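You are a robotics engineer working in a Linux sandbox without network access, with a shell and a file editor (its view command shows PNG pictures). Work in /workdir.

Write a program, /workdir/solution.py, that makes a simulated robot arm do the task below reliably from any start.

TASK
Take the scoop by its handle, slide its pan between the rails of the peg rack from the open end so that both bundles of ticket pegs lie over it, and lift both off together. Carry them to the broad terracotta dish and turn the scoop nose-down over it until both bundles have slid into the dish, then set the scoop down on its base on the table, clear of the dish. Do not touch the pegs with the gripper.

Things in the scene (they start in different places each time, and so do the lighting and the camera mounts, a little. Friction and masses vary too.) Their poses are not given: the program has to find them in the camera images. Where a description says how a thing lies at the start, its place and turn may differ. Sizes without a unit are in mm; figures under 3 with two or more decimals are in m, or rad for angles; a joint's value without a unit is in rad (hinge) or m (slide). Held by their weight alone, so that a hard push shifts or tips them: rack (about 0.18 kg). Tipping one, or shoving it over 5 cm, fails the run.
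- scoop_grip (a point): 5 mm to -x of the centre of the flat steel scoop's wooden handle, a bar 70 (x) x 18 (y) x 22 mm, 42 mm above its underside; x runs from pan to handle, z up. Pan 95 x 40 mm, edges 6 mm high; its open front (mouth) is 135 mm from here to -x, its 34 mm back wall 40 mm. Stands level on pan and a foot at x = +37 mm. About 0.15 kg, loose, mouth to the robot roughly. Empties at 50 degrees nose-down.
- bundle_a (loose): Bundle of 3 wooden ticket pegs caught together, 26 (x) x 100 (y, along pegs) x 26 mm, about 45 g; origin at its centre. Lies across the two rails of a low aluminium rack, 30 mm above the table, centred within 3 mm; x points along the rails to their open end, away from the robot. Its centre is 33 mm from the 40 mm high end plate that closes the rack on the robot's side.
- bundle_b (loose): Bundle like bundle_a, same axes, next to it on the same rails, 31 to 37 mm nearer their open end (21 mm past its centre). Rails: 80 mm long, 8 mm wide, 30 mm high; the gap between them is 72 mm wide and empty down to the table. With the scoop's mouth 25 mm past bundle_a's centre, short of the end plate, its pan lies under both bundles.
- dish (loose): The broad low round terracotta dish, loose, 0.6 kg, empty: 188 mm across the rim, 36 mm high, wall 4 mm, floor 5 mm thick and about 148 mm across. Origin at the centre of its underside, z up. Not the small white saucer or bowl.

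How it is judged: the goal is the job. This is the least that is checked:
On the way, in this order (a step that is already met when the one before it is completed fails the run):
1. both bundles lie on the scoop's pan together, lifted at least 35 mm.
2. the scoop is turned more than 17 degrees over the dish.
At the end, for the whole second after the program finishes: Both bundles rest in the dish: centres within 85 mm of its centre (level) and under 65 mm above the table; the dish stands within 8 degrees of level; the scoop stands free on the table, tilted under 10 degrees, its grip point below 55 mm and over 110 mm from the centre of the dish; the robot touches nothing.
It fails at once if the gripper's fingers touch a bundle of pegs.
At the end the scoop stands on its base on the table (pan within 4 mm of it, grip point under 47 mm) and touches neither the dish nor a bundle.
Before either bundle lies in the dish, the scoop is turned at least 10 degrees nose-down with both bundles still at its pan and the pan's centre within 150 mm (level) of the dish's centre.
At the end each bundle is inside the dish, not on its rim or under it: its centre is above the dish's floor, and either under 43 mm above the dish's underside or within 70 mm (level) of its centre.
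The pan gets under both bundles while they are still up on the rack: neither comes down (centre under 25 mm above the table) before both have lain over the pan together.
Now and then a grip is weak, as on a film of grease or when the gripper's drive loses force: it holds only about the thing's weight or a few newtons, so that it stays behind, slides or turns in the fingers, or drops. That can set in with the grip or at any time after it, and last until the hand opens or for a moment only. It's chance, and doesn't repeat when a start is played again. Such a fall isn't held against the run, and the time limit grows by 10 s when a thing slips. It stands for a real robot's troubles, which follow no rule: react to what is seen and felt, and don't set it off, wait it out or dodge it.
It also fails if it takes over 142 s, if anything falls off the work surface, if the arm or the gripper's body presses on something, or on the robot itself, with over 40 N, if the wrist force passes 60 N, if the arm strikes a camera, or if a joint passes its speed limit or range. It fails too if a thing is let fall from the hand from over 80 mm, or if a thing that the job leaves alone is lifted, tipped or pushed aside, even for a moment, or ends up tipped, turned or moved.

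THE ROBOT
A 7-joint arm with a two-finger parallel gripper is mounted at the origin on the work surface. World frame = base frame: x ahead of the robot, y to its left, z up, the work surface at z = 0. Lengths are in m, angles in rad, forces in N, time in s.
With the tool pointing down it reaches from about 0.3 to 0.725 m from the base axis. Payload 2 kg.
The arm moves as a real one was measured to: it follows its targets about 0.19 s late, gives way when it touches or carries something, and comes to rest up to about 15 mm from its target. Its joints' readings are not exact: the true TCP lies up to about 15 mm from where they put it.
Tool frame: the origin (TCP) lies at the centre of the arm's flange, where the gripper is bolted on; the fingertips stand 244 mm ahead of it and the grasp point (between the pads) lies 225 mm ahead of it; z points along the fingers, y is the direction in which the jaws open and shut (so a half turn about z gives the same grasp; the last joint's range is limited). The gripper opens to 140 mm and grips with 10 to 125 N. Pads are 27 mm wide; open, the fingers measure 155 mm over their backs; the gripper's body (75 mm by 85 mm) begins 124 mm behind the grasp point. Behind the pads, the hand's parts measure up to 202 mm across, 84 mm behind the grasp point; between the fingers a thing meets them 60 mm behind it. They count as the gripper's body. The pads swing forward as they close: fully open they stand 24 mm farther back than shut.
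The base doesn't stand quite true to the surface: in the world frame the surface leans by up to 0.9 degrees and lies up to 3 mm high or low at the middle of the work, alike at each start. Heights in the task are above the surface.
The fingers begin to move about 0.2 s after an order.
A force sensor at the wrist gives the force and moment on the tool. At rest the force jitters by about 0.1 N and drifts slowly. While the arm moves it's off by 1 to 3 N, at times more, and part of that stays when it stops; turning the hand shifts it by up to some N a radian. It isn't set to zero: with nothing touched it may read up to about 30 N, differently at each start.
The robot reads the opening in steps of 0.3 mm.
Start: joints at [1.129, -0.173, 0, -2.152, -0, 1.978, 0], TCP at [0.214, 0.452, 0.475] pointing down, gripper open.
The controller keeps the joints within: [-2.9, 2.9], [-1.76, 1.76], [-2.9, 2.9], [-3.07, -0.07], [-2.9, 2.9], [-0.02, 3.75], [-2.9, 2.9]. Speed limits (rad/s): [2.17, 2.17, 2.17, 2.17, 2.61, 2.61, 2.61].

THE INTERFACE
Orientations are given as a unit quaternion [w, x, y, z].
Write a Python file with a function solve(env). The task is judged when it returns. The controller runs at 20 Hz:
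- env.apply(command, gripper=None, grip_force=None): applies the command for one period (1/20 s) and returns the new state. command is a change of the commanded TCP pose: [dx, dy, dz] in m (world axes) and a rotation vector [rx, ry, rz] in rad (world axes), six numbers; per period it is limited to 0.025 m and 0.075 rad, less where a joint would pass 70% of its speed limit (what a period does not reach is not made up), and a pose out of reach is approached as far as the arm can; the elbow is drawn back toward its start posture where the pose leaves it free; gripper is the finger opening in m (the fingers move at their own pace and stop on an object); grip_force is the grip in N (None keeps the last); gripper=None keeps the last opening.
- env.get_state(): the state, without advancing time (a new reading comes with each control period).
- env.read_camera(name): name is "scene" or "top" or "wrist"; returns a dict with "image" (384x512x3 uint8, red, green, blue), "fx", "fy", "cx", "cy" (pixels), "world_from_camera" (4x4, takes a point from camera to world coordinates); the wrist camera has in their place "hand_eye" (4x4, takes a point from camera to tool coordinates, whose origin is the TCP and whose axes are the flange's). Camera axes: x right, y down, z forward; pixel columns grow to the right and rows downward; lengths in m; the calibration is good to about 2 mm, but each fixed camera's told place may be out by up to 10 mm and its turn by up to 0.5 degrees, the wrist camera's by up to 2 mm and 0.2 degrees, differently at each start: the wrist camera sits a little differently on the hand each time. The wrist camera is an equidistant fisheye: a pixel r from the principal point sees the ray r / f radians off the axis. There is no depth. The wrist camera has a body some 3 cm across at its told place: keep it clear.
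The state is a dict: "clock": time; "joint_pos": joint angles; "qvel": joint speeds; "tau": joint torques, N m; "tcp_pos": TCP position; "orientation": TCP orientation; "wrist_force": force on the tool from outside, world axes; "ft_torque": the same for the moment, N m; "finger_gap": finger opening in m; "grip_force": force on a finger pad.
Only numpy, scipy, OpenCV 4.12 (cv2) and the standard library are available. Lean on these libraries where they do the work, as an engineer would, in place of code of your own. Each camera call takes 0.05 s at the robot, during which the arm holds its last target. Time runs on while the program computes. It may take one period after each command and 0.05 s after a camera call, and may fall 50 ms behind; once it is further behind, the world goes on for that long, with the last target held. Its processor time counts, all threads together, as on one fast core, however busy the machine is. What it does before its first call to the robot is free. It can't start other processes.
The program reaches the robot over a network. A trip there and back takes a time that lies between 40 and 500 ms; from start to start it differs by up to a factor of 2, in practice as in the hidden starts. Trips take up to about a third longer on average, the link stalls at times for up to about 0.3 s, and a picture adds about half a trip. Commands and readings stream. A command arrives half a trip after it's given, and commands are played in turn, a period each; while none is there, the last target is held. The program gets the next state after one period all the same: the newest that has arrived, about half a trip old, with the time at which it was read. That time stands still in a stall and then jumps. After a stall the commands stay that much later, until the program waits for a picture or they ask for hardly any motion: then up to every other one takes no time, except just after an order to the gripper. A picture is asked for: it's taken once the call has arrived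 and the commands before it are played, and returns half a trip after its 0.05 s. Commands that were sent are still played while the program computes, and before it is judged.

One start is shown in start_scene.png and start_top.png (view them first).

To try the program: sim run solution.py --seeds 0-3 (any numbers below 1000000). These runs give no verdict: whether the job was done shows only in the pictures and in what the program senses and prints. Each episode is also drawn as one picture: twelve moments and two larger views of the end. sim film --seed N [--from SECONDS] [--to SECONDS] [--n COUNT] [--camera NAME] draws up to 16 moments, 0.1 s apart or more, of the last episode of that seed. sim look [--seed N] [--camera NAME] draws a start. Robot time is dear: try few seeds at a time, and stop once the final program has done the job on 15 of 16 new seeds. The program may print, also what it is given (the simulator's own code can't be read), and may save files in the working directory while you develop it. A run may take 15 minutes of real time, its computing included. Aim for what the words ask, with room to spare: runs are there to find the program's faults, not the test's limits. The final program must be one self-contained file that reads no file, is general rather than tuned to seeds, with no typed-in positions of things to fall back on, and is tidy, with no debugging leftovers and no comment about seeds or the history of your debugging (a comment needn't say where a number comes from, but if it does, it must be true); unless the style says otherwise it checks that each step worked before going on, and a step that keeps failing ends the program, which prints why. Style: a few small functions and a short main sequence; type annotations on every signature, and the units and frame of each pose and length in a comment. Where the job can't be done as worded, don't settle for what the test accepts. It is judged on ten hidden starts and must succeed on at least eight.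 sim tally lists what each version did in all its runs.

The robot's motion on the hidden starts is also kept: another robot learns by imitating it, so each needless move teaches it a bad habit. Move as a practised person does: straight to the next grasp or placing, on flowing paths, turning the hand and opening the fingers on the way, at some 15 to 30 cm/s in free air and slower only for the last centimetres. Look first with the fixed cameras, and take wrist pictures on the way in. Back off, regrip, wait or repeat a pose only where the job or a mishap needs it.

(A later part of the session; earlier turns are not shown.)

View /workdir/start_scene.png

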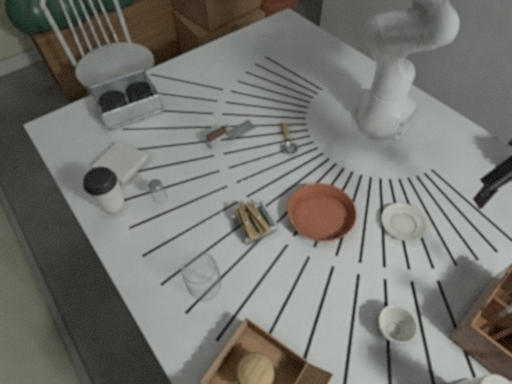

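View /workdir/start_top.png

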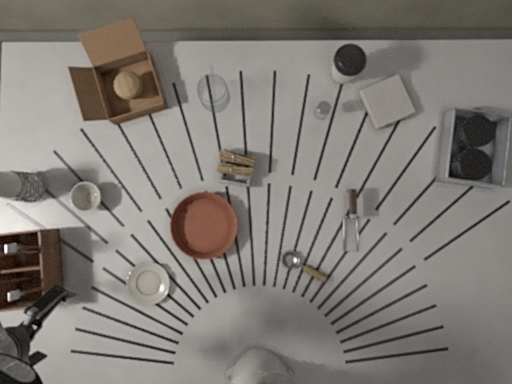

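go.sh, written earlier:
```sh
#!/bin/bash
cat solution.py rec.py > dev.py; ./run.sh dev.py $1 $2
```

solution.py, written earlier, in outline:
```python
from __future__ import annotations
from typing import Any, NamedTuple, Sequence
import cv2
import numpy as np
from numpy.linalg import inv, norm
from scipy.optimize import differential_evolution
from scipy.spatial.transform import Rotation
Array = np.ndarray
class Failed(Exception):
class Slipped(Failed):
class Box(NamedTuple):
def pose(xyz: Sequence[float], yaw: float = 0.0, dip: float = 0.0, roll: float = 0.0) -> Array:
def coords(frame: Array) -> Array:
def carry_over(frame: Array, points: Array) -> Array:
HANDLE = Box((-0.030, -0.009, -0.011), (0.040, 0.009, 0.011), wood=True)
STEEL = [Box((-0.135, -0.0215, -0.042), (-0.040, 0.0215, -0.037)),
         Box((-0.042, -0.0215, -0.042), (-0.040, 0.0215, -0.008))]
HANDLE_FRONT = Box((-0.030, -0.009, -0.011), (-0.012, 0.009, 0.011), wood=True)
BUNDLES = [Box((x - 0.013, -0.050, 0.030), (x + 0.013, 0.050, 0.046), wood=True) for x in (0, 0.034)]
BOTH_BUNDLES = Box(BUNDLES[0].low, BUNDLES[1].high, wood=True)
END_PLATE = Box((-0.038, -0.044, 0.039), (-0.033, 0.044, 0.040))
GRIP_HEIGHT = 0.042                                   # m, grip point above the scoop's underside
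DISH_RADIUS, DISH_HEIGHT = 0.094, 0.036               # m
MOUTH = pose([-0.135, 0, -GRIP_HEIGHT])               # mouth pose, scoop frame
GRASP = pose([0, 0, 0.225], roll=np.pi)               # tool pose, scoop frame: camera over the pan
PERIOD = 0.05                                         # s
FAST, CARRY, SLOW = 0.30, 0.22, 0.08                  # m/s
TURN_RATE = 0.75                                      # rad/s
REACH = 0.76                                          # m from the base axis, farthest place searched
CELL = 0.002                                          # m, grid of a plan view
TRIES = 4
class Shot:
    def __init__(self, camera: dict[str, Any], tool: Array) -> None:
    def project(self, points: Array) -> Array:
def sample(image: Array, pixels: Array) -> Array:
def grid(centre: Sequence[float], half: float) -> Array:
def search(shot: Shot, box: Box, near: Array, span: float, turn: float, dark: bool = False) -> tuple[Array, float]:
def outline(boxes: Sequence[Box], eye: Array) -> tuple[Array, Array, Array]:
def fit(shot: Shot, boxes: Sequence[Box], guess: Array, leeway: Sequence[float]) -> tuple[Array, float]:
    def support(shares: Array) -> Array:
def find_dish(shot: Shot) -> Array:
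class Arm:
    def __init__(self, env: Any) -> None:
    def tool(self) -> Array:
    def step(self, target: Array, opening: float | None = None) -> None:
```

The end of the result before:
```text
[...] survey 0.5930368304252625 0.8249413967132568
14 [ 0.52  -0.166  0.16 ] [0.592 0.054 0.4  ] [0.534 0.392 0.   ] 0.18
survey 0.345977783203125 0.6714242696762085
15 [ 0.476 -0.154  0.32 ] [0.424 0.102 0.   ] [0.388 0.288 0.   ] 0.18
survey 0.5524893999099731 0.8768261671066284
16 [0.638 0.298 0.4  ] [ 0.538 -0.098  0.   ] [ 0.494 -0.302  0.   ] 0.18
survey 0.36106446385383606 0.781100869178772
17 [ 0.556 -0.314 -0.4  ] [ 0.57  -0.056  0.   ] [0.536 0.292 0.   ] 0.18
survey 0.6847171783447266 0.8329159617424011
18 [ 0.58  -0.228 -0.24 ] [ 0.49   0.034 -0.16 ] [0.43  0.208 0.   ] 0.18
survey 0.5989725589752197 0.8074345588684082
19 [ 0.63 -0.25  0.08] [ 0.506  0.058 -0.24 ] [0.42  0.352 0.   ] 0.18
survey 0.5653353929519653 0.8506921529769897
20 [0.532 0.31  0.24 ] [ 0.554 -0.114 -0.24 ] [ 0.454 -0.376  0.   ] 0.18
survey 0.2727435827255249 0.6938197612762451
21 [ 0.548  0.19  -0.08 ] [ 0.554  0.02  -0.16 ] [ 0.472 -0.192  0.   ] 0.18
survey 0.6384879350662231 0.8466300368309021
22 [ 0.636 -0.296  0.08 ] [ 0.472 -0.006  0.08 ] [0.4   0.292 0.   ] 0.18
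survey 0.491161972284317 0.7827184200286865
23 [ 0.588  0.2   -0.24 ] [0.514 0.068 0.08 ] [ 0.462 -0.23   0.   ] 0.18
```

```bash
cd /workdir; cat > pv.py <<'E'
import pickle,sys,cv2,numpy as np
ims=[]
for n in sys.argv[1:]:
    log,pics,_=pickle.load(open(f'data/{n}.pkl','rb')); ims+=[p[1]['image'] for p in pics]
    while len(ims)%4: ims.append(ims[0]*0)
cv2.imwrite('pics/m0.png',np.vstack([np.hstack(ims[i:i+4]) for i in range(0,len(ims),4)])[:,:,::-1])
E
time ./go.sh 0-1 b; python3 pv.py b0 b1
```

View /workdir/pics/m0.png

```text
seed 0: ran (27.62 s, 0.55 s of it while the program computed)
  peaks (forces smoothed over 0.04 s; joint_speed as a share of its limit): {'wrist_N': 3.62, 'joint_speed': 0.58}
  printed:
      [top t=0.4]
    survey 0.7149839401245117 0.8506156206130981
      [wrist t=3.5]
    scoop [ 0.5412  0.3229  0.0372 -0.0157 -0.      0.    ] 0.9010628461837769 0.6376298666000366
    gap 0.017696
    grasp [ 0.0005  0.0038 -0.0018 -0.015   0.0096  0.011 ]
      [wrist t=8.4]
    held [-0.0033  0.0013 -0.0117 -0.0063  0.0028 -0.    ] 0.5344253778457642
    rack [ 0.5257  0.0297 -0.0016 -0.1415 -0.      0.    ] 0.8599395155906677 0.5882059335708618
      [wrist t=12.3]
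    in [-0.0061 -0.001  -0.     -0.0275  0.0394 -0.0166] [-0.0119 -0.003   0.004   0.023  -0.      0.    ] 0.28685271739959717
      [wrist t=14.6]
    up [ 0.0144 -0.0026 -0.0162  0.0034 -0.      0.    ] 0.21543438732624054
      [wrist t=18.7]
      [wrist t=25.5]
      [top t=26.1]
    /workdir/data/e_1799222712739607515.pkl
seed 1: ran (29.21 s, 0.56 s of it while the program computed)
  peaks (forces smoothed over 0.04 s; joint_speed as a share of its limit): {'wrist_N': 3.99, 'joint_speed': 0.57}
  printed:
      [top t=0.5]
    survey 0.5391486883163452 0.7994817495346069
      [wrist t=4.8]
    scoop [ 0.5888 -0.2826  0.0381 -0.1417 -0.      0.    ] 0.42007967829704285 0.4793930947780609
    gap 0.016116
    grasp [ 0.0051 -0.0042 -0.0013 -0.0121  0.0083 -0.0112]
      [wrist t=10.1]
    held [-0.0047 -0.0016 -0.0114 -0.0003  0.0358 -0.    ] 0.4937184751033783
    rack [ 0.5082  0.1252 -0.0035  0.2089 -0.      0.    ] 0.6989253163337708 0.5340458154678345
      [wrist t=14.0]
    in [-0.0065 -0.0062  0.0035  0.0677  0.037  -0.0079] [-0.0117  0.0003  0.0004 -0.0586 -0.      0.    ] 0.19903407990932465
      [wrist t=16.4]
    up [ 0.005   0.0059 -0.0155 -0.1    -0.      0.    ] 0.18887211382389069
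      [wrist t=20.5]
      [wrist t=27.0]
      [top t=27.7]
    /workdir/data/e_1799222713732349075.pkl
seed 0 drawn, picture: /workdir/pics/film_30_0.png
seed 1 drawn, picture: /workdir/pics/film_30_1.png
2 run

real	0m27.001s
user	0m0.046s
sys	0m0.016s
```

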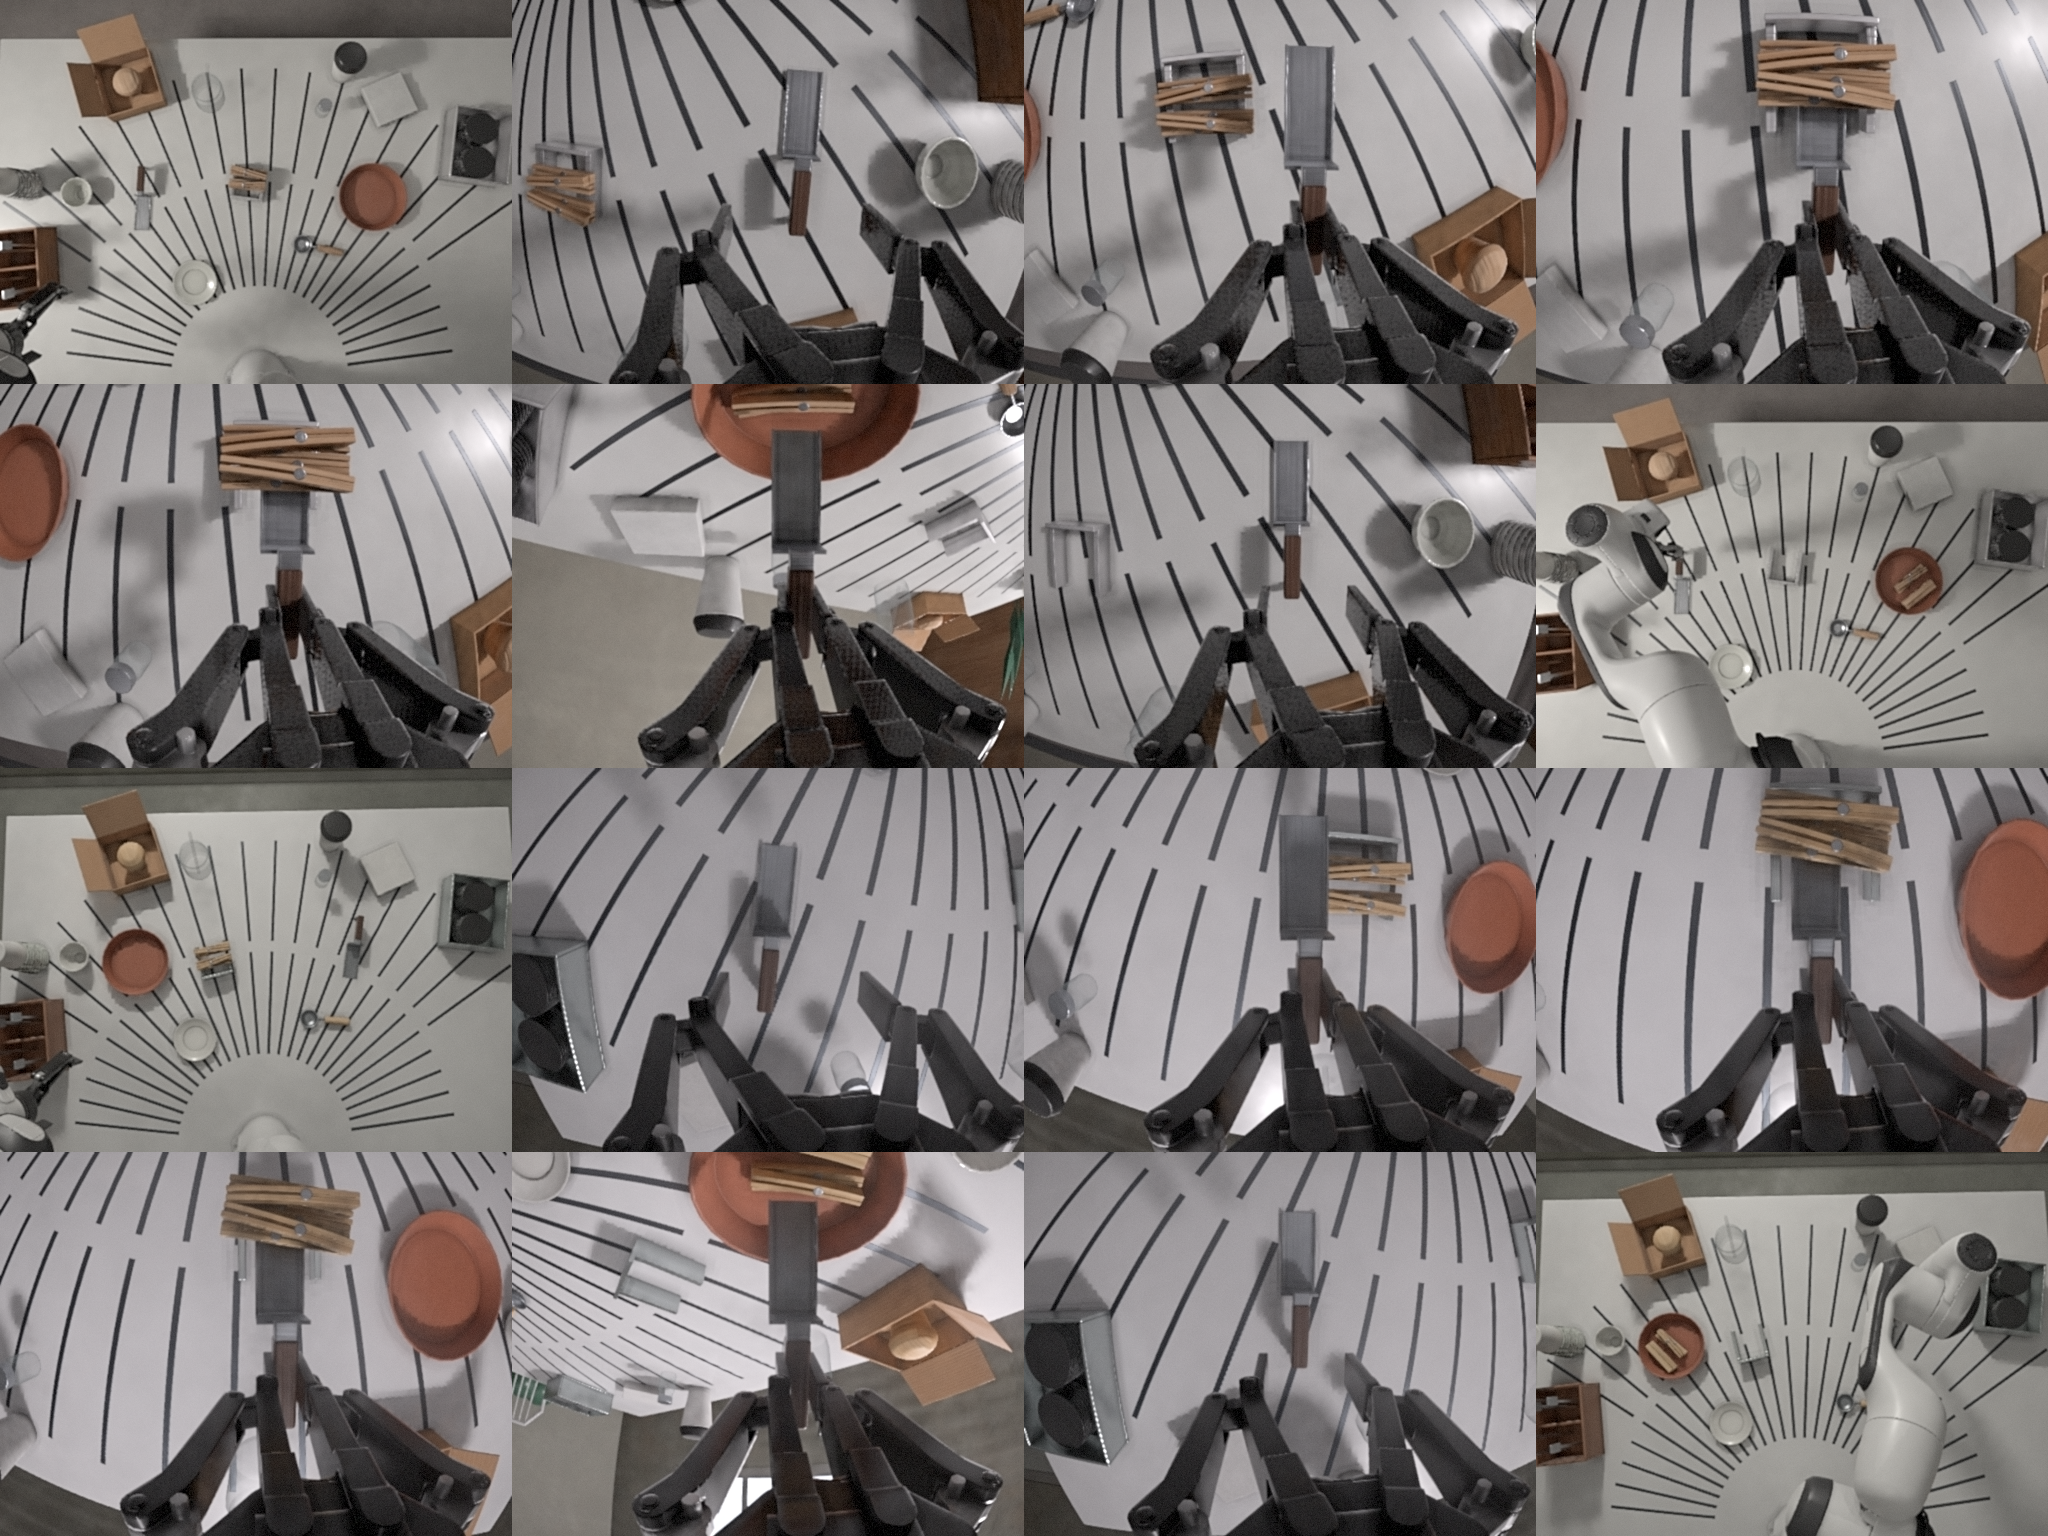

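```bash
cd /workdir; cat > util.py <<'E'
import pickle,time
from solution import *
np.set_printoptions(suppress=True,linewidth=200,precision=4)
def tool(s):
    out = pose(s["tcp_pos"]); out[:3, :3] = Rotation.from_quat(s["orientation"], scalar_first=True).as_matrix(); return out
def shots(n):
    log,pics,_=pickle.load(open(f'data/{n}.pkl','rb')); return [Shot(p[1],tool(p[2])) for p in pics]
def draw(shot,boxes,T,k=4,w=60,h=110):
    p=outline(boxes,carry_over(inv(T),shot.eye[:3,3]))[0]; px=shot.project(carry_over(T,p))
    im=cv2.resize(shot.camera['image'],None,fx=k,fy=k,interpolation=cv2.INTER_CUBIC); im=(im*1.3).clip(0,255).astype('u1')
    for u,v in (px+.5)*k-.5: cv2.circle(im,(int(round(u)),int(round(v))),1,(0,255,0),-1)
    c=(px.min(0)+px.max(0))/2*k
    return cv2.getRectSubPix(im,(2*w*k,2*h*k),(float(int(c[0]))+.5,float(int(c[1]))+.5))
def sheet(ims,n):
    while len(ims)%n: ims.append(ims[0]*0)
    cv2.imwrite('pics/m0.png',np.vstack([np.hstack(ims[i:i+n]) for i in range(0,len(ims),n)])[:,:,::-1])
E
cat > t2.py <<'E'
from util import *
ims=[]
for w in (.0215,.021,.020,.019):
  ST=[Box((-0.135, -w, -0.042), (-0.040, w, -0.036)), Box((-0.042, -w, -0.042), (-0.040, w, -0.008))]
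  for n,h in (('b0',[.5412,.3229,.04,-.0157]),('b1',[.5888,-.2826,.04,-.14])):
    S=shots(n)
    T,q=fit(S[1],[HANDLE,*ST],pose(h[:3],h[3]),[.008,.008,.018,.1,0]); print(w,n,coords(T),q)
    for k in (2,5):
        G=S[k].tool@inv(GRASP); F,q=fit(S[k],[HANDLE_FRONT,*ST],G,[.012,.004,.02,.03,0]); print('   ',coords(inv(G)@F),q)
        if w==.02 and k==2: ims+=[draw(S[k],[HANDLE_FRONT,*ST],F,6,40,100),draw(S[1],[HANDLE,*ST],T,6,40,100)]
sheet(ims,4)
E
python3 t2.py
```

View /workdir/pics/m0.png

```text
0.0215 b0 [ 0.5414  0.3228  0.0369 -0.0161 -0.      0.    ] 0.6387550830841064
    [-0.0032  0.0015 -0.0134 -0.0047 -0.      0.    ] 0.5359543561935425
    [-0.0035  0.0013 -0.0151 -0.005  -0.      0.    ] 0.5598207712173462
0.0215 b1 [ 0.5889 -0.2827  0.0375 -0.14   -0.      0.    ] 0.47982630133628845
    [-0.0034 -0.0014 -0.0176  0.0008 -0.     -0.    ] 0.4997686445713043
    [-0.0016 -0.0009 -0.0165 -0.0022 -0.      0.    ] 0.5008308291435242
0.021 b0 [ 0.5413  0.3228  0.0373 -0.0163 -0.      0.    ] 0.6241036653518677
    [-0.0031  0.001  -0.0129 -0.005  -0.      0.    ] 0.5671200752258301
    [-0.0032  0.001  -0.0121 -0.0059 -0.      0.    ] 0.5579469203948975
0.021 b1 [ 0.5887 -0.2826  0.0387 -0.1404 -0.      0.    ] 0.4910074472427368
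    [ 0.0045 -0.0016 -0.0115  0.0048 -0.     -0.    ] 0.496218740940094
    [-0.0008 -0.0009 -0.0123  0.0019 -0.     -0.    ] 0.5033993124961853
0.02 b0 [ 0.5416  0.3235  0.0356 -0.0361 -0.      0.    ] 0.6422628164291382
    [-0.0011 -0.0003 -0.003  -0.0102 -0.      0.    ] 0.5947754979133606
    [-0.0001 -0.0003  0.0005 -0.0058 -0.      0.    ] 0.5766736268997192
0.02 b1 [ 0.5888 -0.2825  0.0402 -0.1443 -0.      0.    ] 0.4941279888153076
    [ 0.0015 -0.0028  0.0026  0.0053 -0.     -0.    ] 0.551540195941925
    [ 0.0021 -0.002  -0.0005  0.0012 -0.      0.    ] 0.5495205521583557
0.019 b0 [ 0.5415  0.3232  0.0365 -0.0369 -0.      0.    ] 0.6546145677566528
    [ 0.0012 -0.0011  0.0071 -0.0056 -0.      0.    ] 0.5991078615188599
    [-0.      0.0011  0.     -0.0039 -0.      0.    ] 0.5634303689002991
0.019 b1 [ 0.5887 -0.2825  0.0385 -0.1574 -0.      0.    ] 0.4897947907447815
    [ 0.0016 -0.0031  0.0033  0.0085 -0.     -0.    ] 0.5613709688186646
    [ 0.0021 -0.0022  0.0018 -0.001  -0.      0.    ] 0.5254799127578735
```

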